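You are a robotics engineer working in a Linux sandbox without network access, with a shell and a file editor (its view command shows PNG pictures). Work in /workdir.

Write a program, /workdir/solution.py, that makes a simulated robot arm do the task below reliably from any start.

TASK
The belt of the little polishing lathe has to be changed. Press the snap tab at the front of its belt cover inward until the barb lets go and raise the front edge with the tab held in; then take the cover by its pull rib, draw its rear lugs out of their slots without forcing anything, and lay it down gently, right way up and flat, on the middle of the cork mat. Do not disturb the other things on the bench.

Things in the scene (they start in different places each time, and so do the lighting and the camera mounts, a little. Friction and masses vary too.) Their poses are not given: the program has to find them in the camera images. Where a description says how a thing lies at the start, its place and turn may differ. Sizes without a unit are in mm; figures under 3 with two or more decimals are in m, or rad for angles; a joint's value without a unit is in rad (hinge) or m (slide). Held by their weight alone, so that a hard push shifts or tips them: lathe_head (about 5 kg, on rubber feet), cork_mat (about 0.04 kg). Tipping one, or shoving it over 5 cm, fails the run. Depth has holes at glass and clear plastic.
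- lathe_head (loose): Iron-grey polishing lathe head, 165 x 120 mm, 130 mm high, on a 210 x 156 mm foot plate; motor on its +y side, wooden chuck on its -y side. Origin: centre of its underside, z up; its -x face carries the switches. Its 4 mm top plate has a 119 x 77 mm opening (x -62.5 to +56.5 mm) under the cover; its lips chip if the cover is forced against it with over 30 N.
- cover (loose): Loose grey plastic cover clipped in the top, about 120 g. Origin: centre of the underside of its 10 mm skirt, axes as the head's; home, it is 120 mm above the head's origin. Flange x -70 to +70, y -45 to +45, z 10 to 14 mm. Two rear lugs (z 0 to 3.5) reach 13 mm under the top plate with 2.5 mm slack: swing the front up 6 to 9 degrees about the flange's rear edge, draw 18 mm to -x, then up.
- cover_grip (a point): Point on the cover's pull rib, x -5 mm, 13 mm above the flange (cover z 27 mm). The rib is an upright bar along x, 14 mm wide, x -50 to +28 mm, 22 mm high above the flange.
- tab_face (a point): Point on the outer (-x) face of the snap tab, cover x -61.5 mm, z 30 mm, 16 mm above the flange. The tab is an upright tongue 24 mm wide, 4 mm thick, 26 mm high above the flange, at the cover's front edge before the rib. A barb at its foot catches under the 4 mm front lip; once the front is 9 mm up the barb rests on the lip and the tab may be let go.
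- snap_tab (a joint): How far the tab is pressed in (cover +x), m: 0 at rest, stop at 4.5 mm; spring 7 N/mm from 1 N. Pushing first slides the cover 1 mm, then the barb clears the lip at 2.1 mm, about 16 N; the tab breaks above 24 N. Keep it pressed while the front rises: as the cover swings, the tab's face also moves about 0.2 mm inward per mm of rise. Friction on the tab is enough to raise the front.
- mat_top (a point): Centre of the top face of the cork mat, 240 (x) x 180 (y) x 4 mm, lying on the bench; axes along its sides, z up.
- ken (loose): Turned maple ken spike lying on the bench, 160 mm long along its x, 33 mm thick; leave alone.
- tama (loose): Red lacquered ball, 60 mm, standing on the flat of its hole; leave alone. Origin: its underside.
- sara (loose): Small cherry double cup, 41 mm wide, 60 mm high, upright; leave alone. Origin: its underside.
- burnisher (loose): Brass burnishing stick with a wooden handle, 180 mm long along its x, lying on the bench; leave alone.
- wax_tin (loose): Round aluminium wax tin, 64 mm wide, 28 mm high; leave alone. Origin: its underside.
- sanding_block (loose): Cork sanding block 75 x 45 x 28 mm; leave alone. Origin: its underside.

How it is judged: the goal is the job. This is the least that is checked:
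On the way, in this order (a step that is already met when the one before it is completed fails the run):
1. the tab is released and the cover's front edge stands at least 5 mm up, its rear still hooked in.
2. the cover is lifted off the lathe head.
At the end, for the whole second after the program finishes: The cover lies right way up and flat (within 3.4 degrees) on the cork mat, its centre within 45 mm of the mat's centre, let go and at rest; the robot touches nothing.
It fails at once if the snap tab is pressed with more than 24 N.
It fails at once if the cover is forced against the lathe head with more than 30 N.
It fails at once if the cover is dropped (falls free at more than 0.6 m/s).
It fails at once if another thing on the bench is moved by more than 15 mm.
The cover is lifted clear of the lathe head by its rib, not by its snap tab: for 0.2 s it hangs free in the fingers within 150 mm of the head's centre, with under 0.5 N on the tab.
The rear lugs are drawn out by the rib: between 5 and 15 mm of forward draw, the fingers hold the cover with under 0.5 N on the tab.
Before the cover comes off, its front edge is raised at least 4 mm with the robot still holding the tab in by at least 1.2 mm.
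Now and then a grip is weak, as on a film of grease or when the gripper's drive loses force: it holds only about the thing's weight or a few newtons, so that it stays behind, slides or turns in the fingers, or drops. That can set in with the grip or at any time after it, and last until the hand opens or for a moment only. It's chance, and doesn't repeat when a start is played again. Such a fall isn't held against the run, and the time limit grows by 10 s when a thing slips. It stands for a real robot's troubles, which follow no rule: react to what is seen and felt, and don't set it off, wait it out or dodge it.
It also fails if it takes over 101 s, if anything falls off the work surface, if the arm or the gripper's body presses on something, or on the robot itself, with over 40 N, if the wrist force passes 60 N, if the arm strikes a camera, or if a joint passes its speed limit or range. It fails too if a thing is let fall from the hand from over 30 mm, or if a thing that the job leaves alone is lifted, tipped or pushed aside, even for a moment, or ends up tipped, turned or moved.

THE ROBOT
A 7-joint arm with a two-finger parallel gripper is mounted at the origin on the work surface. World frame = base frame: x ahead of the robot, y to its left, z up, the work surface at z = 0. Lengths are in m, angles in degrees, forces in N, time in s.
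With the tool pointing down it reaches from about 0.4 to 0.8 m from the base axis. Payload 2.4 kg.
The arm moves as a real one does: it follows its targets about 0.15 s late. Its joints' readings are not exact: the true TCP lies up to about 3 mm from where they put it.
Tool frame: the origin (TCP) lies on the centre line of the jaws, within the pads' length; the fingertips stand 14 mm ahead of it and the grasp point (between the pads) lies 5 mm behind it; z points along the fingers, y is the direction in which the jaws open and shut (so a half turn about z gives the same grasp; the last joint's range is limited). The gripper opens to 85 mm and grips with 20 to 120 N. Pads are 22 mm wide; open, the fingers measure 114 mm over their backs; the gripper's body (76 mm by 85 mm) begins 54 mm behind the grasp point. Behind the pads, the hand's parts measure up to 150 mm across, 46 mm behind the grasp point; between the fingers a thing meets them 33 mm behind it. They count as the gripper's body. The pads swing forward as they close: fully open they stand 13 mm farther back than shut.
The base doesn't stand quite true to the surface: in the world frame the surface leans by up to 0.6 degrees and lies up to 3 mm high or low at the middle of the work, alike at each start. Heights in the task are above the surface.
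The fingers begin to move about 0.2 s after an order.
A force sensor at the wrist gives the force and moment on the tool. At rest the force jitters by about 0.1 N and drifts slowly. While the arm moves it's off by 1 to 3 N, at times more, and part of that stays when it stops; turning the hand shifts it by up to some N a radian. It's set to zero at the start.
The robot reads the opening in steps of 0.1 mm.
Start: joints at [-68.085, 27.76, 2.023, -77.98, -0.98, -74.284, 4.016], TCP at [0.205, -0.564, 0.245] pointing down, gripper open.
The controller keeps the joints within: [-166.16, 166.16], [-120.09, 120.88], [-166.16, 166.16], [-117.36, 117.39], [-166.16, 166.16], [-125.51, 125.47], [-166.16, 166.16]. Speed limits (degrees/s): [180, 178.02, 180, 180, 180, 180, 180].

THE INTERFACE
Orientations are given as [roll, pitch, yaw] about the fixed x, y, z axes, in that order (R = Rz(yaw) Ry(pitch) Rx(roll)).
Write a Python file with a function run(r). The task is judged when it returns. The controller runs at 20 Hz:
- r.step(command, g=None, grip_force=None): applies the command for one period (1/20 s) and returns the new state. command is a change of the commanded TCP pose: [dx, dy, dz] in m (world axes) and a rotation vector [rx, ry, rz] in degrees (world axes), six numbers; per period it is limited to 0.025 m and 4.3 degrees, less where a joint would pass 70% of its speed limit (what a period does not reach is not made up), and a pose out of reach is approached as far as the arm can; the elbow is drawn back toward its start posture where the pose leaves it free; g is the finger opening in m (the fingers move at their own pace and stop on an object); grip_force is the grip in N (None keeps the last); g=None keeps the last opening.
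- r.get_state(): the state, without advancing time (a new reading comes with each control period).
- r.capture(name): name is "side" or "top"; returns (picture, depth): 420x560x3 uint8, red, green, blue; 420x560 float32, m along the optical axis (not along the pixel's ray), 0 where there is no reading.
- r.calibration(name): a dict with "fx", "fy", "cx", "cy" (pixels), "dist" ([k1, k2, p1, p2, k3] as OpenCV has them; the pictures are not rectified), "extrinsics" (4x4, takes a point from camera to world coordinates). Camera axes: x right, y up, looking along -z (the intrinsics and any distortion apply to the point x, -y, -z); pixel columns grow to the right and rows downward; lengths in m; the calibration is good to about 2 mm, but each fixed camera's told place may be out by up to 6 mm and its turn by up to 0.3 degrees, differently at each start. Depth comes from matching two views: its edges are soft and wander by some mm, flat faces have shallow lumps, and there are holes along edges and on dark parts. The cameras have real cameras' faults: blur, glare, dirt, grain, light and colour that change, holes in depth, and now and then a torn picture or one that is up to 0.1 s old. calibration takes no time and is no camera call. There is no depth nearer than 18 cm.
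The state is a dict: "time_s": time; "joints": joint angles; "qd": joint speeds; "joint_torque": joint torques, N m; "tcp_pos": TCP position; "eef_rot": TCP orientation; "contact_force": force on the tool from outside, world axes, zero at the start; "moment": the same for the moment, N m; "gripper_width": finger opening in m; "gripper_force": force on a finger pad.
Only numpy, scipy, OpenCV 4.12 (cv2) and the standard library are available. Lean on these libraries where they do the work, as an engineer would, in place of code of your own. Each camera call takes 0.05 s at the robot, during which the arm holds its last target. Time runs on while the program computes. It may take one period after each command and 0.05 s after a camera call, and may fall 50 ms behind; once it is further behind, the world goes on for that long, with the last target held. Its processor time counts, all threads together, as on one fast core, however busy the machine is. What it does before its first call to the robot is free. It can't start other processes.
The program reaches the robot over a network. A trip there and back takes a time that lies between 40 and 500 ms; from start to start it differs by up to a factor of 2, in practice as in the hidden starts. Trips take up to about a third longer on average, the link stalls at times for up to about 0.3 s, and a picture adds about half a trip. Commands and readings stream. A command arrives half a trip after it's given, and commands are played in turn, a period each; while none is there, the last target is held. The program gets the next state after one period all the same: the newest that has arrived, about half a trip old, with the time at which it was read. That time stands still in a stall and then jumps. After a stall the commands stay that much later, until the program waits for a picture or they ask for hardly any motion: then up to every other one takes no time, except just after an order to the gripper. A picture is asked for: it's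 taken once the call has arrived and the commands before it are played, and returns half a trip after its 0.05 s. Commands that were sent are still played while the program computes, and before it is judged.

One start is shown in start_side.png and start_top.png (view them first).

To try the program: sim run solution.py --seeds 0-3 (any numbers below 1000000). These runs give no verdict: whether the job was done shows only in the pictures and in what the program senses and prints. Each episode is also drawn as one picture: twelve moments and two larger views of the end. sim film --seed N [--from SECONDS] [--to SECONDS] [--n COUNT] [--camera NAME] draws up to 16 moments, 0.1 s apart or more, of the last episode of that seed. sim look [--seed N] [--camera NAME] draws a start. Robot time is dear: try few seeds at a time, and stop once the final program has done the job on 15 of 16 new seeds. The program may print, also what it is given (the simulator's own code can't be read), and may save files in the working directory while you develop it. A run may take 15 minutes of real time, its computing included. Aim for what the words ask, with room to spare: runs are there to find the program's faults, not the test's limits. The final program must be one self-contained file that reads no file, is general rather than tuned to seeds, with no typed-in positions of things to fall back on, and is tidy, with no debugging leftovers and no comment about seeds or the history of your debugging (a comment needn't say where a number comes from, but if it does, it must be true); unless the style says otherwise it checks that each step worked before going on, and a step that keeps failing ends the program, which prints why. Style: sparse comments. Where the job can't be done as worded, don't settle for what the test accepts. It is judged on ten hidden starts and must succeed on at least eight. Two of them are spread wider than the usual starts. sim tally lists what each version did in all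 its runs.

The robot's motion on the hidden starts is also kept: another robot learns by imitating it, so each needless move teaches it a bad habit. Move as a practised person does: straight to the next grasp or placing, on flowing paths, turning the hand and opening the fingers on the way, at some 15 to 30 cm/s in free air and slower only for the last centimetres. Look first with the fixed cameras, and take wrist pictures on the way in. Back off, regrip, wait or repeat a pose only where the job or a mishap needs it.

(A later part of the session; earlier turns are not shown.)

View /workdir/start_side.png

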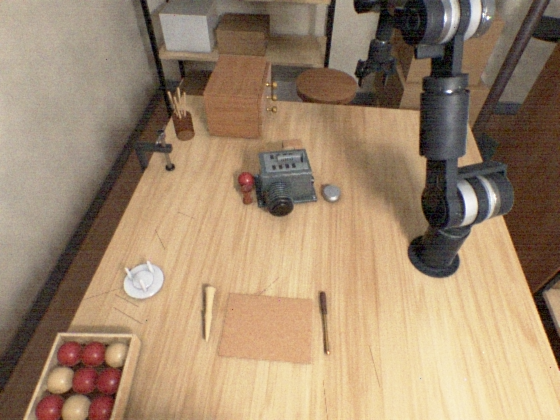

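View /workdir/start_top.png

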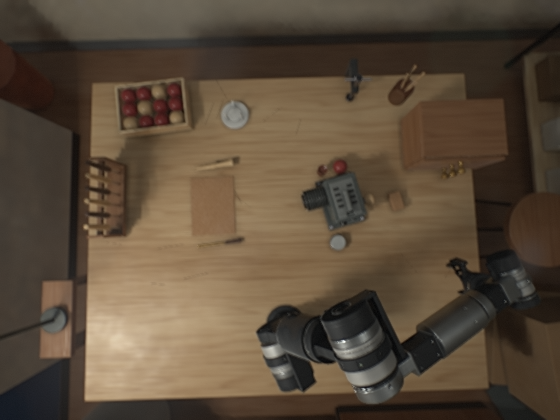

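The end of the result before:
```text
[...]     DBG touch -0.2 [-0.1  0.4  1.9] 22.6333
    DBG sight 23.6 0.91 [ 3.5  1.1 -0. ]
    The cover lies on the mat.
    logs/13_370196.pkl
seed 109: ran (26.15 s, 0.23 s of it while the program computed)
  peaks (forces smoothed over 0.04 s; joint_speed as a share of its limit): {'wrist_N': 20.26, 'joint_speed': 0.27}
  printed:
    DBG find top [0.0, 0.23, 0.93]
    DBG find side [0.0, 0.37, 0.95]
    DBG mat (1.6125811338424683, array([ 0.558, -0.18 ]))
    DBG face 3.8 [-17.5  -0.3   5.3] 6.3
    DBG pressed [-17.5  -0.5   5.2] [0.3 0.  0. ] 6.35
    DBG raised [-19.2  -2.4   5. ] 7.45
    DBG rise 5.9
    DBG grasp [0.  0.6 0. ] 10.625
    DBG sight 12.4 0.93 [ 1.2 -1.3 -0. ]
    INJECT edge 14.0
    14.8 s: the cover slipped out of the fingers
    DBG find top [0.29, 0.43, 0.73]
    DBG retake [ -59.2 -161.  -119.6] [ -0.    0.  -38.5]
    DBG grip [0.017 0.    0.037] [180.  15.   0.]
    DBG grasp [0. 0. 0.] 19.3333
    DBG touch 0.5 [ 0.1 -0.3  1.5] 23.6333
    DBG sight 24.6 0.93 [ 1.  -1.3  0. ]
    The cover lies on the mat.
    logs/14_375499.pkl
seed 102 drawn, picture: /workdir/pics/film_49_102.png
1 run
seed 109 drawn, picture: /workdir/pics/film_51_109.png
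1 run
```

```bash
cd /workdir; cp solution.py solution_dbg.py; sed -i "/DBG/d; /NOTES/d" solution.py; python -m pyflakes solution.py 2>/dev/null; awk 'length>120{print FILENAME": "FNR}' solution.py; cat solution.py
```

```text
solution.py: 223
"""Unclip the belt cover of the polishing lathe and lay it on the cork mat."""
from collections import namedtuple

import cv2
import numpy as np
from scipy import ndimage
from scipy.spatial import KDTree
from scipy.spatial.transform import Rotation

cv2.setNumThreads(1)

MM = 1e-3
DT = 0.05
UP = np.array([0.0, 0.0, 1.0])

# The cover, in its own frame.
HOME_HEIGHT = 120 * MM
FLANGE_TOP = 14 * MM
RIB_HEIGHT = 22 * MM
RIB_WIDTH = 14 * MM
RIB_X = (-50 * MM, 28 * MM)
GRIP_X, GRIP_HEIGHT = -5 * MM, 7 * MM
TAB_X = -61.5 * MM
HINGE = np.array([70, 0, 10]) * MM
VENTS = [(x * MM, y * MM) for x in (-24, -2, 20, 42) for y in (-26.5, 26.5)]
VENT_HALF = (5.5 * MM, 10.5 * MM)
MATCH_SCORE = 0.6

# Pitch of the cover about its hinge, in degrees.
RAISED, RESTING, SWUNG = 5.0, 3.9, 7.2
DRAW = 19.5 * MM
LUGS_OUT = 15.5 * MM
PRESS_FORCE = 19.0
TAB_COMPLIANCE = 0.16 * MM
COVER_PLAY = 1 * MM

MAT_HALF = (120 * MM, 90 * MM)
MAT_THICKNESS = 4 * MM

FINGERTIP = 14 * MM
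PAD_HALF = 11 * MM
GRIP_FORCE = 25.0
OPEN = 54 * MM
POINT_DOWN = Rotation.from_euler("x", 180, degrees=True)
LAG_PERIODS = 6
# Distance behind the fingertips, half thickness and half width of the part-open hand.
HAND_OUTLINE = np.array([(0, 30, 65, 80, 110), (11, 12, 20, 38, 38), (34, 36, 70, 66, 44)]) * MM

# Bird's-eye grid over the arm's reach.
CELL = 4 * MM
GRID_X = np.arange(0.15, 0.92, CELL)
GRID_Y = np.arange(-0.62, 0.62, CELL)
GRID = np.dstack(np.meshgrid(GRID_X, GRID_Y, indexing="ij"))


class Failure(Exception):
    """The job cannot go on."""


class Mishap(Exception):
    """A step went wrong; the cover has to be looked for and taken again."""


class Pose(namedtuple("Pose", "p rot")):
    def at(self, local):
        return self.p + self.rot.apply(local)

    def local(self, world):
        return self.rot.inv().apply(world - self.p)

    def axis(self, i):
        return self.rot.as_matrix()[:, i]

    def shifted(self, by):
        return Pose(self.p + by, self.rot)

    def times(self, other):
        return Pose(self.at(other.p), self.rot * other.rot)

    def relative(self, other):
        return Pose(self.local(other.p), self.rot.inv() * other.rot)


def swung(cover, degrees):
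    """The cover with its front raised about the flange's rear edge."""
    turn = Rotation.from_euler("y", degrees, degrees=True)
    return cover.times(Pose(HINGE - turn.apply(HINGE), turn))


def hand_on(cover, x, tip_height):
    """Tool pose square to the cover, its fingertips tip_height above the flange."""
    return cover.times(Pose(np.array([x, 0, FLANGE_TOP + tip_height + FINGERTIP]), POINT_DOWN))


def frame(x_hint, normal):
    y = np.cross(normal, x_hint)
    y /= np.linalg.norm(y)
    return Rotation.from_matrix(np.column_stack([np.cross(y, normal), y, normal]))


def fit_plane(points):
    """Coefficients of z = a x + b y + c, ignoring outliers."""
    rows = np.column_stack([points[:, :2], np.ones(len(points))])
    keep = np.ones(len(points), bool)
    for _ in range(5):
        plane = np.linalg.lstsq(rows[keep], points[keep, 2], rcond=None)[0]
        error = np.abs(points[:, 2] - rows @ plane)
        keep = error <= 3.5 * np.median(error)
    return plane


def plane_z(plane, points):
    return points[..., 0] * plane[0] + points[..., 1] * plane[1] + plane[2]


def plane_normal(plane):
    normal = np.array([-plane[0], -plane[1], 1.0])
    return normal / np.linalg.norm(normal)


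def ease(seconds):
    """Fractions from 0 to 1, one per period, starting and ending gently."""
    u = np.linspace(0, 1, max(round(seconds / DT), 1) + 1)[1:]
    return u * u * (3 - 2 * u)


# ---------------------------------------------------------------- seeing

class Camera:
    def __init__(self, r, name):
        cal = r.calibration(name)
        self.r, self.name = r, name
        self.matrix = np.array([[cal["fx"], 0, cal["cx"]], [0, cal["fy"], cal["cy"]], [0, 0, 1]])
        self.dist = np.asarray(cal["dist"], float)
        extrinsics = np.asarray(cal["extrinsics"], float)
        self.axes, self.origin = extrinsics[:3, :3] * [1, -1, -1], extrinsics[:3, 3]
        u, v = cv2.initInverseRectificationMap(self.matrix, self.dist, None, np.eye(3), (560, 420), cv2.CV_32FC1)
        self.rays = np.dstack([u, v, np.ones_like(u)]) @ self.axes.T.astype(np.float32)
        self.bench = None

    def look(self):
        self.rgb, self.depth = self.r.capture(self.name)
        self.grey = cv2.cvtColor(self.rgb, cv2.COLOR_RGB2GRAY).astype(np.float32)

    def survey(self):
        """Look, and map the height over the bench in every grid cell."""
        self.look()
        valid = self.depth > 0
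        points = self.rays[valid] * self.depth[valid, None] + self.origin
        x, y, z = points.T
        self.points = points[(x > GRID_X[0]) & (x < GRID_X[-1]) & (y > GRID_Y[0]) & (y < GRID_Y[-1])
                             & (z > -0.03) & (z < 0.19)]
        self.bench = fit_plane(self.points[self.points[:, 2] < 0.02][::7])
        cells = np.rint((self.points[:, :2] - GRID[0, 0]) / CELL).astype(int)
        heights = np.full(GRID.shape[:2], -1.0)
        np.maximum.at(heights, tuple(cells.T), self.points[:, 2] - plane_z(self.bench, self.points))
        gap, nearest = ndimage.distance_transform_edt(heights == -1, return_indices=True)
        self.heights, self.seen = heights[tuple(nearest)].astype(np.float32), gap < 2

    def project(self, points):
        """Pixel coordinates and depth of an array of world points."""
        ahead = (points - self.origin) @ self.axes
        uv = cv2.projectPoints(ahead.reshape(-1, 3), np.zeros(3), np.zeros(3), self.matrix, self.dist)[0]
        return uv.reshape(*points.shape[:-1], 2).astype(np.float32), ahead[..., 2]


def rib_candidates(cam):
    """Centre and direction of every ridge that has about the size of the rib."""
    heights = cv2.medianBlur(cam.heights, 3)
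    ridges = cv2.morphologyEx(heights, cv2.MORPH_TOPHAT, cv2.getStructuringElement(cv2.MORPH_ELLIPSE, (11, 11)))
    _, labels, stats, _ = cv2.connectedComponentsWithStats(((ridges > 9 * MM) & cam.seen).astype(np.uint8))
    for k in np.flatnonzero((stats[:, cv2.CC_STAT_AREA] > 25) & (stats[:, cv2.CC_STAT_AREA] < 260)):
        xy = GRID[labels == k]
        spread, axes = np.linalg.eigh(np.cov(xy.T))
        if 0.05 ** 2 < 12 * spread[1] < 0.13 ** 2 and 12 * spread[0] < 0.04 ** 2:
            centre = xy.mean(0)
            top = np.percentile(heights[labels == k], 80) + plane_z(cam.bench, centre)
            yield np.append(centre, top), np.append(axes[:, 1], 0)


def flange_plane(cam, centre, along):
    across = np.cross(UP, along)
    offset = cam.points - centre
    x, y = np.abs(offset @ along), np.abs(offset @ across)
    points = cam.points[(x < 48 * MM) & (y > 15 * MM) & (y < 37 * MM) & (np.abs(offset[:, 2] + RIB_HEIGHT) < 0.04)]
    if len(points) < 60:
        return None
    height = np.median(points[:, 2] - plane_z(cam.bench, points))
    if height < FLANGE_TOP + MAT_THICKNESS + 4 * MM:
        return cam.bench + [0, 0, height]
    plane = fit_plane(points)
    # The rib blurs the depth beside it, so a slight slope across the cover is not believed.
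    slope = (plane - cam.bench)[:2] @ across[:2]
    if abs(slope) < 0.16:
        plane[:2] -= slope * across[:2]
        plane[2] += np.median(points[:, 2] - plane_z(plane, points))
    return plane


def match_vents(cam, guess, reach):
    """Slide and turn a cover pose in its own plane until the vents line up; returns (score, pose)."""
    pitch, half = 1.5 * MM, np.array([42, 28])
    margin = round(reach / pitch)
    x, y = np.meshgrid(*(np.arange(-n, n + 1) * pitch for n in half + margin))
    local = np.dstack([x, y, np.full_like(x, FLANGE_TOP)])
    uv, depth = cam.project(guess.at(local.reshape(-1, 3)).reshape(local.shape))
    patch = cv2.remap(cam.grey, uv, None, cv2.INTER_CUBIC, borderMode=cv2.BORDER_REPLICATE)
    patch = cv2.GaussianBlur(np.log(np.maximum(patch, 0) + 8), None, 1.0)
    patch = cv2.morphologyEx(patch, cv2.MORPH_BLACKHAT, np.ones((1, 15), np.uint8))
    hidden = cv2.remap(cam.depth, uv, None, cv2.INTER_NEAREST) < depth - 14 * MM
    visible = ~ndimage.binary_dilation(ndimage.binary_opening(hidden, iterations=2), iterations=2)
    patch *= visible

    x, y = x[margin:-margin, margin:-margin], y[margin:-margin, margin:-margin]
    template = np.zeros(x.shape, np.float32)
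    for vx, vy in VENTS:
        template += (np.clip((VENT_HALF[0] - np.abs(x - vx)) / pitch + 0.5, 0, 1)
                     * np.clip((VENT_HALF[1] - np.abs(y - vy)) / pitch + 0.5, 0, 1))
    template = cv2.GaussianBlur(template, None, 1.6)

    weight, square = visible.astype(np.float32), np.ones_like(template)
    overlap = cv2.matchTemplate(patch, template, cv2.TM_CCORR)
    energy = cv2.matchTemplate(patch ** 2, square, cv2.TM_CCORR) * cv2.matchTemplate(weight, template ** 2, cv2.TM_CCORR)
    corner = cv2.minMaxLoc(overlap / np.sqrt(np.maximum(energy, 1e-3)))[3]
    warp = np.float32([[1, 0, corner[0]], [0, 1, corner[1]]])
    try:
        score, warp = cv2.findTransformECC(
            template, patch, warp, cv2.MOTION_EUCLIDEAN,
            (cv2.TERM_CRITERIA_COUNT | cv2.TERM_CRITERIA_EPS, 30, 1e-4), visible.astype(np.uint8), 1)
    except cv2.error:
        return 0.0, guess
    shift = (warp @ [*half, 1] - half - margin) * pitch
    turn = Rotation.from_rotvec(UP * np.arctan2(warp[1, 0], warp[0, 0]))
    return score, guess.times(Pose(np.append(shift, 0), turn))


def find_cover(cam, at_home=False):
    """Pose of the upright cover as this camera has it, or None."""
    found = [(0.0, None)]
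    for centre, along in rib_candidates(cam):
        plane = cam.bench + [0, 0, HOME_HEIGHT + FLANGE_TOP] if at_home else flange_plane(cam, centre, along)
        if plane is None or abs(centre[2] - plane_z(plane, centre) - RIB_HEIGHT) > 12 * MM:
            continue
        foot = np.append(centre[:2], plane_z(plane, centre))
        for sign in (1, -1):
            rot = frame(sign * along, plane_normal(plane))
            guess = Pose(foot - rot.apply([(TAB_X + RIB_X[1]) / 2, 0, FLANGE_TOP]), rot)
            found.append(match_vents(cam, guess, 15 * MM))
    score, pose = max(found, key=lambda match: match[0])
    return pose if score > MATCH_SCORE else None


def confirm_cover(cam, hint):
    """This camera's pose of the clipped-in cover, starting from the other camera's; or None."""
    centre = np.append(hint.p[:2], plane_z(cam.bench, hint.p) + HOME_HEIGHT)
    score, pose = match_vents(cam, Pose(centre, frame(hint.axis(0), plane_normal(cam.bench))), 27 * MM)
    return pose if score > MATCH_SCORE else None


def standing_out(values, clear, step):
    """How much each cell exceeds the clear bench around it, limited to about one step."""
    weight = clear.astype(np.float32)
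    around = cv2.blur(values * weight, (101, 101)) / np.maximum(cv2.blur(weight, (101, 101)), 0.01)
    return np.clip((values - around) / step, -1, 1.2)


def find_mat(cams):
    """Centre of the mat: the rectangle that is higher, redder and darker than the bench around it."""
    evidence = np.zeros(GRID.shape[:2], np.float32)
    for cam in cams:
        clear = cam.seen & ~ndimage.binary_dilation(cv2.blur(cam.heights, (3, 3)) > 14 * MM, iterations=2)
        raised = np.clip((cam.heights - np.median(cam.heights[clear])) / MAT_THICKNESS, -1, 2)
        uv, _ = cam.project(np.dstack([GRID, plane_z(cam.bench, GRID)]))
        red, green, _ = cv2.split(np.log(cv2.remap(cv2.blur(cam.rgb, (3, 3)), uv, None, cv2.INTER_LINEAR) + 8.0))
        cues = 1.2 * raised + standing_out(red - green, clear, 0.05) + 0.3 * standing_out(-green, clear, 0.15)
        evidence += cues * clear / len(cams)
    evidence = cv2.pyrDown(evidence)

    u, v = np.mgrid[-22:23, -22:23] * 2 * CELL
    best = (-np.inf, None)
    for yaw in np.radians(np.arange(0, 180, 6)):
        outside = np.maximum(np.abs(u * np.cos(yaw) + v * np.sin(yaw)) - MAT_HALF[0],
                             np.abs(v * np.cos(yaw) - u * np.sin(yaw)) - MAT_HALF[1])
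        inner, ring = outside < 0, (outside >= 0) & (outside < 25 * MM)
        _, score, _, (j, i) = cv2.minMaxLoc(cv2.filter2D(evidence, -1, inner / inner.sum() - ring / ring.sum()))
        if score > best[0]:
            best = score, GRID[2 * i, 2 * j]
    return best[1] if best[0] > 0.8 else None


def clear_of_tall_things(cam, spot):
    """The spot, moved a little if something tall leaves the hand too little room there."""
    away = spot - GRID[(cv2.medianBlur(cam.heights, 3) > 0.06) & cam.seen]
    nearest = away[np.linalg.norm(away, axis=1).argmin()]
    room = np.linalg.norm(nearest)
    return spot + nearest / room * np.clip(0.1 - room, 0, 18 * MM)


# ---------------------------------------------------------------- moving

def rounded_path(points, radii):
    """Points 1 mm apart along a polyline whose corners are rounded off."""
    parts = [points[:1]]
    u = np.linspace(0, 1, 40)[:, None]
    for before, corner, after, radius in zip(points, points[1:], points[2:], radii):
        start = parts[-1][-1]
        enter = corner + (before - corner) * min(radius, np.linalg.norm(start - corner)) / max(
            np.linalg.norm(before - corner), 1e-6)
        leave = corner + (after - corner) * min(radius / max(np.linalg.norm(after - corner), 1e-6), 0.75)
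        parts.append((1 - u) ** 2 * enter + 2 * u * (1 - u) * corner + u ** 2 * leave)
    path = np.vstack(parts + [points[-1:]])
    along = np.append(0, np.cumsum(np.linalg.norm(np.diff(path, axis=0), axis=1)))
    even = np.linspace(0, along[-1], int(along[-1] / MM) + 3)
    return np.column_stack([np.interp(even, along, column) for column in path.T]), even


class Arm:
    def __init__(self, r):
        self.r = r
        self.state = r.get_state()
        self.target = Pose(self.position, Rotation.from_euler("xyz", self.state["eef_rot"], degrees=True))
        self.readings = [np.array(self.state["contact_force"])]
        self.zero = np.zeros(3)
        self.backlog = 0.0
        self.fresh = True

    @property
    def position(self):
        return np.array(self.state["tcp_pos"])

    @property
    def width(self):
        return self.state["gripper_width"]

    @property
    def gripping(self):
        return self.state["gripper_force"] > 0.6 * GRIP_FORCE

    @property
    def force(self):
        return np.mean(self.readings[-2:], 0) - self.zero

    @property
    def lag(self):
        """Periods until a command shows in the readings; a stall of the link adds to it for a while."""
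        return LAG_PERIODS + round(self.backlog)

    def tare(self, first=-5, last=None):
        self.zero = np.median(self.readings[first:last], 0)

    def send(self, pose, width=None):
        turn = (pose.rot * self.target.rot.inv()).as_rotvec(degrees=True)
        before = self.state["time_s"]
        self.state = self.r.step([*(pose.p - self.target.p), *turn], width, GRIP_FORCE)
        self.target = pose
        self.readings.append(np.array(self.state["contact_force"]))
        self.fresh = self.state["time_s"] > before
< truncated lines 359-458 >
..._THICKNESS)
        self.seen_home = dict(zip(self.cams, views))
        self.first_depth, self.first_heights = self.side.depth, cv2.medianBlur(self.top.heights, 3)

    def as_seen(self, cam, pose):
        return self.seen_home[cam].times(self.home.relative(pose))

    def as_felt(self, cam, pose):
        return self.home.times(self.seen_home[cam].relative(pose))

    def resting(self, shift):
        """The unclipped cover with its barb on the lip, slid along the head's x axis."""
        return swung(self.home, RESTING).shifted(self.home.axis(0) * min(shift, COVER_PLAY))

    def sight(self, expected):
        """How far from the expected pose the cover is seen, or None; a bad picture is taken again."""
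        guess = self.as_seen(self.side, expected)
        for _ in range(2):
            self.side.look()
            score, pose = match_vents(self.side, guess, 24 * MM)
            if score > MATCH_SCORE:
                return guess.local(pose.p)
        return None

    def seen_latched(self):
        """Whether the front of the flange is still as low as in the first side picture."""
        x, y = np.mgrid[-55:-20:2, 18:38:2].reshape(2, -1) * MM
        flange = self.seen_home[self.side].at(np.column_stack([x, y, np.full_like(x, FLANGE_TOP)]))
        u, v = np.clip(np.rint(self.side.project(flange)[0]).astype(int), 0, [559, 419]).T
        before = self.first_depth[v, u]
        for _ in range(2):
            self.side.look()
            now = self.side.depth[v, u]
            rise = ((now - before) * self.side.rays[v, u, 2])[(now > 0) & (before > 0)]
            if len(rise) < 30 or np.median(rise) > 3 * MM:
                return False
        return True

    def flinch(self, reason):
        """The arm lags its target, so on the way down the target is taken back before it presses on."""
        arm = self.arm
        arm.send(arm.target.shifted(UP * np.clip(arm.position[2] + 8 * MM - arm.target.p[2], 0, 20 * MM)))
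        raise Mishap(reason)

    def watch_for_knock(self, _):
        if np.linalg.norm(self.arm.jolt()) > 8:
            self.flinch("the hand knocked against something")

    def check_hold(self):
        if self.arm.width < RIB_WIDTH - 4 * MM:
            self.flinch("the cover slipped out of the fingers")

    def reach(self, goal, width):
        """Travel above the lathe head's height and come down along the tool's axis."""
        here, above = self.arm.target.p, goal.p - goal.axis(2) * 0.06
        level = self.home.p[2] + 0.09
        via = []
        if np.linalg.norm(above[:2] - here[:2]) > 0.05:
            middle = np.append((here + above)[:2] / 2, max(level, (here + above)[2] / 2))
            if here[2] < level:
                via.append((np.append(here[:2], level), 0.04))
            if np.linalg.norm(above - here) > 0.3 and np.linalg.norm(middle[:2]) < 0.46:
                middle[:2] *= 0.49 / np.linalg.norm(middle[:2])
                via.append((middle, 0.4))
            if above[2] < level:
                via.append((np.append(above[:2], level), 0.05))
        if via or here[2] > above[2] or np.linalg.norm(above - here) > 0.03:
            via.append((above, 0.04))
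        self.arm.glide(goal, via, speed=0.28, gentle=(0.04, 0.025), width=width, watch=self.watch_for_knock)

    def touch_tab(self):
        """Creep up to the tab with the side of the shut fingers; returns the tool pose at first touch."""
        arm, forward = self.arm, self.home.axis(0)
        start = arm.target
        for count in range(80):
            push = -arm.force @ forward
            if count <= 6:
                arm.tare()
            elif push > 2.5:
                arm.tare(-12, -5)
                return start.shifted(forward * ((arm.position - start.p) @ forward - push * TAB_COMPLIANCE))
            elif (arm.position - start.p) @ forward > 28 * MM:
                break
            arm.creep(forward * 0.015)
        raise Failure("the fingers did not meet the tab")

    def press_tab(self):
        """Press the tab in; returns the tool's target and the force control that keeps it pressed."""
        arm = self.arm
        touch = self.touch_tab()
        face = self.home.local(touch.p)[0] + PAD_HALF
        self.home = self.home.shifted(self.home.axis(0) * (face - TAB_X - COVER_PLAY))
        # The arm yields to the push and dips with it, so the target leads forward and a little upward.
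        pressed = touch.shifted(self.home.rot.apply([8.7 * MM, 0, 1.9 * MM]))
        begin = arm.target
        for u in np.linspace(0, 1, 5)[1:]:
            arm.send(begin.shifted((pressed.p - begin.p) * u))
        for _ in range(arm.lag):
            arm.send(pressed)
        give = Give(arm, self.home.rot, (0.42, 0, 0.08), (6 * MM, 0, 2 * MM), want=(-PRESS_FORCE, 0, 4))
        for _ in range(60):
            arm.send(pressed.shifted(give.update()))
            if abs(give.force[0] + PRESS_FORCE) < 1.5 and give.force[2] < 8:
                return pressed, give
        raise Failure("the force on the tab does not settle")

    def unclip(self):
        """Raise the front by the pressed tab, then let the barb down on the lip."""
        arm = self.arm
        self.reach(hand_on(self.home, TAB_X - PAD_HALF - 13 * MM, 11 * MM), 0.0)
        pressed, give = self.press_tab()
        on_tab = self.home.relative(pressed)
        give.limit[2] = 0
        for u in [*ease(1.0), 1, 1]:
            arm.send(swung(self.home, RAISED * u).times(on_tab).shifted(give.update()))
            caught = give.force[2] < -6
            if caught:
                break
        arm.glide(arm.target.shifted(self.home.rot.apply([-16 * MM, 0, -2.5 * MM])), speed=0.04, gentle=(0.02, 0.04))
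        arm.send(arm.target, OPEN)
        if caught or self.seen_latched():
            raise Mishap("the barb did not let go")
        arm.open_to(OPEN, 34 * MM)

    def grasp(self, cover):
        """Shut the fingers on the rib, letting the hand centre itself on it; returns the cover's pose."""
        arm, start = self.arm, self.arm.target
        give = Give(arm, cover.rot, (0, 0.5, 0.14), (0, 0.02, 0.005), slack=(0, 0.4, 1.0))
        settled = 0
        for count in range(80):
            if count <= 6:
                arm.tare(-4)
            else:
                give.update()
            width = 34 * MM - count * 1.5 * MM
            arm.send(start.shifted(give.offset), width if width > 10 * MM else 0.0)
            if arm.width < RIB_WIDTH - 4 * MM:
                raise Mishap("the fingers missed the rib")
            centred = abs(give.force[1]) < 2 and abs(give.force[2]) < 4.5
            settled = settled + 1 if arm.width < RIB_WIDTH + 1 * MM and centred else 0
            if settled >= (2 if arm.gripping else 6):
                return cover.shifted(cover.axis(1) * give.offsets[-1][1])
        raise Mishap("the fingers do not settle on the rib")

    def draw_out(self, cover):
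        """Swing the gripped cover up and draw its lugs out; returns its pose, or None if the grip gave way."""
        arm, forward = self.arm, self.home.axis(0)
        in_hand = cover.relative(arm.target)
        to_draw = max(DRAW + self.home.local(cover.at(HINGE))[0] - HINGE[0], 0)
        give = Give(arm, self.home.rot, (0, 0.35, 0.1), (0, 0.005, 0.003), want=(0, 0, -0.7), slack=(0, 1.0, 2.5))
        path = [swung(cover, (SWUNG - RESTING) * u) for u in ease(0.7)]
        path += [path[-1].shifted(-forward * to_draw * u) for u in ease(0.3 + to_draw / 0.025)]
        for pose in path:
            if not arm.gripping:
                return None
            arm.send(pose.times(in_hand).shifted(give.update()))
            if np.linalg.norm(give.force) > 8:
                raise Mishap("the cover resists being swung up and drawn out")
        offset = self.sight(path[-1])
        if offset is None:
            raise Mishap("the drawn cover is not to be seen")
        return path[-1] if offset[0] < DRAW - LUGS_OUT and arm.gripping else None

    def unhook(self, cover):
        """Take the cover, its front resting on the lip, by the rib and free its lugs; regrip after a slip."""
        arm = self.arm
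        for _ in range(4):
            centred = self.grasp(cover)
            self.home = self.home.shifted(centred.p - cover.p)
            drawn = self.draw_out(centred)
            if drawn:
                return drawn
            print(f"{arm.state['time_s']:.1f} s: the grip gave way, gripping again")
            arm.open_to(34 * MM, 22 * MM)
            halfway = self.resting(-DRAW / 2)
            offset = self.sight(halfway)
            if offset is None or abs(offset[1]) > 5 * MM:
                break
            cover = self.resting(offset[0] - DRAW / 2)
            arm.glide(hand_on(cover, GRIP_X, GRIP_HEIGHT), speed=0.08, watch=self.watch_for_knock)
        raise Mishap("the cover does not follow the hand out of its slots")

    def carry(self, cover, goal):
        """Lift the gripped cover and bring the tool to just above the goal."""
        arm, start = self.arm, self.arm.target
        far = np.linalg.norm(goal.p[:2] - start.p[:2])
        level = start.p[2] + (max(self.home.p[2] - cover.p[2], 0) + 55 * MM if far > 0.08 else 25 * MM)

        def watch(remaining):
            self.check_hold()
            if np.linalg.norm(arm.position - start.p) < 15 * MM and np.linalg.norm(arm.jolt()) > 5:
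                arm.glide(start, speed=0.1, gentle=(0.1, 0.03))
                raise Mishap("the cover caught on something as it was lifted")
            if remaining > 6 * MM:
                arm.tare(-6)
                return remaining < 0.04 and arm.jolt()[2] > 6
            return arm.force[2] > 2.5

        via = [(np.append(start.p[:2], level), 0.028), (np.append(goal.p[:2], level), min(0.1, far / 3))]
        arm.glide(goal.shifted(UP * 2.5 * MM), via, gentle=(0.02, 0.012), turn=(0.1, 0.7), watch=watch)

    def lay_down(self, cover):
        """Take the gripped cover to the mat, set it down by touch and let go."""
        arm = self.arm
        laid = Pose(self.mat, frame(cover.axis(0), plane_normal(self.bench)))
        goal = laid.times(cover.relative(arm.target))
        self.carry(cover, goal)
        for _ in range(200):
            self.check_hold()
            gap = arm.position[2] - goal.p[2]
            # An early touch may mean that the cover has turned in the fingers: lean on it until it lies flat.
            if arm.force[2] > (7 if gap > 6 * MM else 1.3) or gap < -10 * MM:
                break
            arm.creep(-UP * 0.005)
        self.let_go()
        offset = self.sight(laid)
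        if offset is None or np.linalg.norm(offset) > 15 * MM:
            raise Mishap("the cover is not seen lying where it was put")

    def let_go(self):
        arm = self.arm
        arm.open_to(40 * MM, 20 * MM)
        arm.glide(arm.target.shifted(-arm.target.axis(2) * 65 * MM), speed=0.2, gentle=(0.05, 0.08))

    def look_for_cover(self):
        """Find the cover again, swinging the arm aside while it is in the way."""
        arm = self.arm
        for attempt in range(5):
            if attempt:
                here = arm.target.p
                bearing = max(np.arctan2(here[1], here[0]) - 0.5, np.arctan2(self.start.p[1], self.start.p[0]))
                aside = np.array([0.5 * np.cos(bearing), 0.5 * np.sin(bearing), self.home.p[2] + 0.16])
                arm.glide(Pose(aside, self.home.rot * POINT_DOWN), [(np.append(here[:2], aside[2]), 0.05)])
            for cam in self.cams:
                cam.survey()
                pose = find_cover(cam)
                if pose is not None:
                    return self.as_felt(cam, pose)
        raise Failure("the cover is nowhere to be seen right way up")

    def roomy_grip(self, cover):
        """The grip on the rib of a fallen cover, slid and leant as needed to keep the hand off tall things."""
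        layers = [np.insert(GRID[self.first_heights > z], 2, z, axis=1) for z in np.arange(0.04, 0.14, 0.01)]
        things = KDTree(np.vstack(layers) + self.home.p - self.seen_home[self.top].p)
        behind = np.arange(0, 0.2, 0.01)
        half_x, half_y = (np.interp(behind, HAND_OUTLINE[0], half) for half in HAND_OUTLINE[1:])
        rim = [(u, v) for u in np.linspace(-1, 1, 5) for v in np.linspace(-1, 1, 9) if max(abs(u), abs(v)) == 1]
        hand = np.vstack([np.column_stack([u * half_x, v * half_y, FINGERTIP - behind]) for u, v in rim])
        options = []
        for lean in (0, -15, 15, -30, 30):
            turn = Rotation.from_euler("y", lean, degrees=True)
            for x in (GRIP_X, GRIP_X - 18 * MM, GRIP_X + 18 * MM):
                tip = np.array([x, 0, FLANGE_TOP + GRIP_HEIGHT + PAD_HALF * np.sin(np.radians(abs(lean)))])
                grip = cover.times(Pose(tip + turn.apply(UP * FINGERTIP), turn * POINT_DOWN))
                options.append((min(things.query(grip.at(hand), distance_upper_bound=0.02)[0].min(), 12 * MM), grip))
        return max(options, key=lambda option: option[0])[1]

    def remove(self):
        self.unclip()
        cover = self.resting(COVER_PLAY)
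        # The open fingers pass on either side of the tab.
        self.arm.glide(hand_on(cover, GRIP_X, GRIP_HEIGHT), speed=0.15, watch=self.watch_for_knock)
        self.lay_down(self.unhook(cover))

    def recover(self):
        """Let go, see where the cover has got to and go on from there."""
        self.let_go()
        cover = self.look_for_cover()
        upright = cover.axis(2)[2]
        if np.linalg.norm((cover.p - self.mat)[:2]) < 25 * MM and cover.p[2] - self.mat[2] < 6 * MM and upright > 0.99:
            return
        if upright < np.cos(np.radians(40)):
            raise Failure("the cover lies too steeply to be taken by its rib")
        shift = self.home.local(cover.at(HINGE)) - HINGE
        hooked = -LUGS_OUT < shift[0] < 5 * MM and np.abs(shift[1:]).max() < 7 * MM
        if hooked:
            if shift[0] > -3 * MM and self.seen_latched():
                return self.remove()
            cover = self.resting(shift[0])
        grip = self.roomy_grip(cover) if shift[2] < -0.02 else hand_on(cover, GRIP_X, GRIP_HEIGHT)
        if grip.axis(0)[:2] @ grip.p[:2] < 0:
            grip = Pose(grip.p, grip.rot * Rotation.from_euler("z", 180, degrees=True))
        self.reach(grip, 40 * MM)
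        cover = self.unhook(cover) if hooked else self.grasp(cover)
        if not self.arm.gripping:
            raise Mishap("the grip on the rib is weak")
        self.lay_down(cover)

    def carry_out(self):
        for step in [self.remove] + [self.recover] * 5:
            try:
                return step()
            except Mishap as mishap:
                print(f"{self.arm.state['time_s']:.1f} s: {mishap}")
        raise Failure("the cover could not be moved in six tries")


def run(r):
    try:
        Job(r).carry_out()
        print("The cover lies on the mat.")
    except Failure as reason:
        print(f"Stopped: {reason}")
```

```bash
cd /workdir; python - <<'E'
for fn in ('solution.py','solution_dbg.py'):
    s=open(fn).read()
    def rep(a,b):
        global s
        assert s.count(a)==1,a
        s=s.replace(a,b)
    rep('''            if np.linalg.norm(give.force) > 8:
''','''            if (np.abs(give.force) > (4.5, 8, 7.5)).any():
                arm.send(Pose(arm.position, arm.target.rot))
''')
    rep('''    weight, square = visible.astype(np.float32), np.ones_like(template)
''','')
    rep('''    energy = cv2.matchTemplate(patch ** 2, square, cv2.TM_CCORR) * cv2.matchTemplate(weight, template ** 2, cv2.TM_CCORR)
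''','''    energy = (cv2.matchTemplate(patch ** 2, np.ones_like(template), cv2.TM_CCORR)
              * cv2.matchTemplate(visible.astype(np.float32), template ** 2, cv2.TM_CCORR))
''')
    rep("        self.bench = None\n","")
    rep("# Pitch of the cover about its hinge, in degrees.\nRAISED, RESTING, SWUNG = 5.0, 3.9, 7.2\n","RAISED, RESTING, SWUNG = 5.0, 3.9, 7.2  # pitch about the hinge, degrees\n")
    rep("PRESS_FORCE = 19.0\nTAB_COMPLIANCE = 0.16 * MM\n","PRESS_FORCE = 19.0\nTAB_COMPLIANCE = 0.16 * MM  # per newton\n")
    open(fn,'w').write(s)
E
sed -n 355,460p solution.py; sim run solution.py --seeds 2000-2007
```

```text
        self.fresh = self.state["time_s"] > before
        self.backlog = max(self.backlog - 0.1, 0) if self.fresh else min(self.backlog + 1, 10)

    def creep(self, velocity):
        """One period of feeling ahead; no advance is made on stale readings."""
        self.send(self.target.shifted(velocity * DT * self.fresh / (1 + self.backlog / LAG_PERIODS)))

    def open_to(self, width, enough):
        for _ in range(40):
            if self.width >= enough:
                return
            self.send(self.target, width)
        raise Failure("the fingers do not open")

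    def glide(self, goal, via=(), speed=0.25, gentle=(0.04, 0.04), turn=(0.0, 0.85), width=None, watch=None):
        """Flow past the (corner, radius) pairs to the goal, starting and ending at the gentle speeds.

        The hand turns over the given part of the way; watch(distance left) may end the move.
        """
        start = self.target
        self.readings = self.readings[-1:]
        path, along = rounded_path(np.array([start.p, *(v[0] for v in via), goal.p]), [v[1] for v in via])
        length = max(along[-1], 1e-6)
        rotation = (goal.rot * start.rot.inv()).as_rotvec()
        speed = min(speed, 0.6 * length * (turn[1] - turn[0]) / max(np.linalg.norm(rotation), 1e-6))
        bend = np.linalg.norm(np.gradient(np.gradient(path, axis=0), axis=0), axis=1) / (length / len(path)) ** 2
        limit = np.minimum(speed, np.sqrt(0.8 / np.maximum(bend, 1e-6)))
        limit = np.minimum(limit, gentle[0] + 5 * np.maximum(along - 4 * MM, 0))
        limit = np.minimum(limit, gentle[1] + 4 * np.maximum(length - along - 4 * MM, 0))
        ramp = 2 * 0.7 * along
        limit = np.sqrt(np.minimum(np.minimum.accumulate(limit ** 2 - ramp) + ramp,
                                   np.minimum.accumulate((limit ** 2 + ramp)[::-1])[::-1] - ramp))
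        times = np.append(0, np.cumsum(np.diff(along) / np.maximum(limit[1:], 1e-4)))
        for s in np.interp(np.linspace(0, times[-1], int(times[-1] / DT) + 2)[1:], times, along):
            u = np.clip((s / length - turn[0]) / (turn[1] - turn[0]), 0, 1)
            point = np.array([np.interp(s, along, column) for column in path.T])
            self.send(Pose(point, Rotation.from_rotvec(rotation * u * u * (3 - 2 * u)) * start.rot), width)
            if watch and watch(length - s):
                return

    def jolt(self):
        """Change of force over the last half second, which the sensor's slow drift hardly enters."""
        return np.mean(self.readings[-2:], 0) - np.median(self.readings[-14:][:6], 0)


class Give:
    """Offset of the target that brings the contact force to the wanted one, allowing for the lag."""

    def __init__(self, arm, rot, mm_per_newton, speed, want=(0, 0, 0), slack=0.0):
        self.arm, self.rot, self.want, self.slack = arm, rot, np.array(want), np.array(slack)
        self.compliance, self.limit = np.array(mm_per_newton) * MM, np.array(speed) * DT
        self.offsets = [np.zeros(3)] * 20

    @property
    def force(self):
        return self.rot.inv().apply(self.arm.force)

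    @property
    def offset(self):
        return self.rot.apply(self.offsets[-1])

    def update(self):
        excess = self.force - self.want
        excess -= np.clip(excess, -self.slack, self.slack)
        goal = self.offsets[-self.arm.lag] + self.compliance * excess
        self.offsets.append(self.offsets[-1] + np.clip(0.4 * (goal - self.offsets[-1]), -self.limit, self.limit))
        return self.offset


# ---------------------------------------------------------------- the job

class Job:
    def __init__(self, r):
        self.top, self.side = self.cams = Camera(r, "top"), Camera(r, "side")
        self.survey()
        self.arm = Arm(r)
        self.start = self.arm.target

    def survey(self):
        """Find the cover and the mat; the two cameras' errors are averaged."""
        for attempt in range(5):
            for cam in self.cams:
                cam.survey()
            views = [find_cover(cam, at_home=True) for cam in self.cams]
            hint = views[0] or views[1]
            if hint:
                last_resort = hint if attempt >= 2 else None
                views = [view or confirm_cover(cam, hint) or last_resort for cam, view in zip(self.cams, views)]
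            mat = find_mat(self.cams)
            if mat is not None and all(views) and np.linalg.norm(views[0].p - views[1].p) < 0.03:
                break
        else:
            raise Failure("the cameras do not show both the cover on the lathe head and the mat")
        centre = np.mean([view.p for view in views], 0)
        self.bench = np.mean([cam.bench for cam in self.cams], 0)
        # The bench is known to be near z = 0 mid-work, so half of what is read there is taken as camera error.
        self.bench[2] -= plane_z(self.bench, (centre[:2] + mat) / 2) / 2
        centre[2] = plane_z(self.bench, centre) + HOME_HEIGHT
        self.home = Pose(centre, frame(views[0].axis(0) + views[1].axis(0), plane_normal(self.bench)))
        mat = clear_of_tall_things(self.top, mat)
        self.mat = np.append(mat, plane_z(self.bench, mat) + MAT_THICKNESS)
        self.seen_home = dict(zip(self.cams, views))
        self.first_depth, self.first_heights = self.side.depth, cv2.medianBlur(self.top.heights, 3)

    def as_seen(self, cam, pose):
        return self.seen_home[cam].times(self.home.relative(pose))
seed 2000: ran (20.23 s, 0.17 s of it while the program computed)
  peaks (forces smoothed over 0.04 s; joint_speed as a share of its limit): {'wrist_N': 23.63, 'joint_speed': 0.19}
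  printed:
    The cover lies on the mat.
seed 2001: ran (21.51 s, 0.2 s of it while the program computed)
  peaks (forces smoothed over 0.04 s; joint_speed as a share of its limit): {'wrist_N': 20.52, 'joint_speed': 0.18}
  printed:
    The cover lies on the mat.
seed 2002: ran (20.03 s, 0.17 s of it while the program computed)
  peaks (forces smoothed over 0.04 s; joint_speed as a share of its limit): {'wrist_N': 19.85, 'joint_speed': 0.17}
  printed:
    The cover lies on the mat.
seed 2003: ran (22.13 s, 0.18 s of it while the program computed)
  peaks (forces smoothed over 0.04 s; joint_speed as a share of its limit): {'wrist_N': 20.25, 'joint_speed': 0.16}
  printed:
    11.4 s: the grip gave way, gripping again
    The cover lies on the mat.
seed 2004: ran (21.01 s, 0.19 s of it while the program computed)
  peaks (forces smoothed over 0.04 s; joint_speed as a share of its limit): {'wrist_N': 20.33, 'joint_speed': 0.18}
  printed:
    The cover lies on the mat.
seed 2005: ran (19.25 s, 0.17 s of it while the program computed)
  peaks (forces smoothed over 0.04 s; joint_speed as a share of its limit): {'wrist_N': 20.24, 'joint_speed': 0.17}
  printed:
    The cover lies on the mat.
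seed 2006: ran (18.74 s, 0.18 s of it while the program computed)
  peaks (forces smoothed over 0.04 s; joint_speed as a share of its limit): {'wrist_N': 22.13, 'joint_speed': 0.14}
  printed:
    The cover lies on the mat.
seed 2007: ran (20.07 s, 0.16 s of it while the program computed)
  peaks (forces smoothed over 0.04 s; joint_speed as a share of its limit): {'wrist_N': 20.78, 'joint_speed': 0.19}
  printed:
    The cover lies on the mat.
seed 2000 drawn, picture: /workdir/pics/film_59_2000.png
seed 2001 drawn, picture: /workdir/pics/film_59_2001.png
seed 2002 drawn, picture: /workdir/pics/film_59_2002.png
seed 2003 drawn, picture: /workdir/pics/film_59_2003.png
seed 2004 drawn, picture: /workdir/pics/film_59_2004.png
seed 2005 drawn, picture: /workdir/pics/film_59_2005.png
seed 2006 drawn, picture: /workdir/pics/film_59_2006.png
seed 2007 drawn, picture: /workdir/pics/film_59_2007.png
8 run
```

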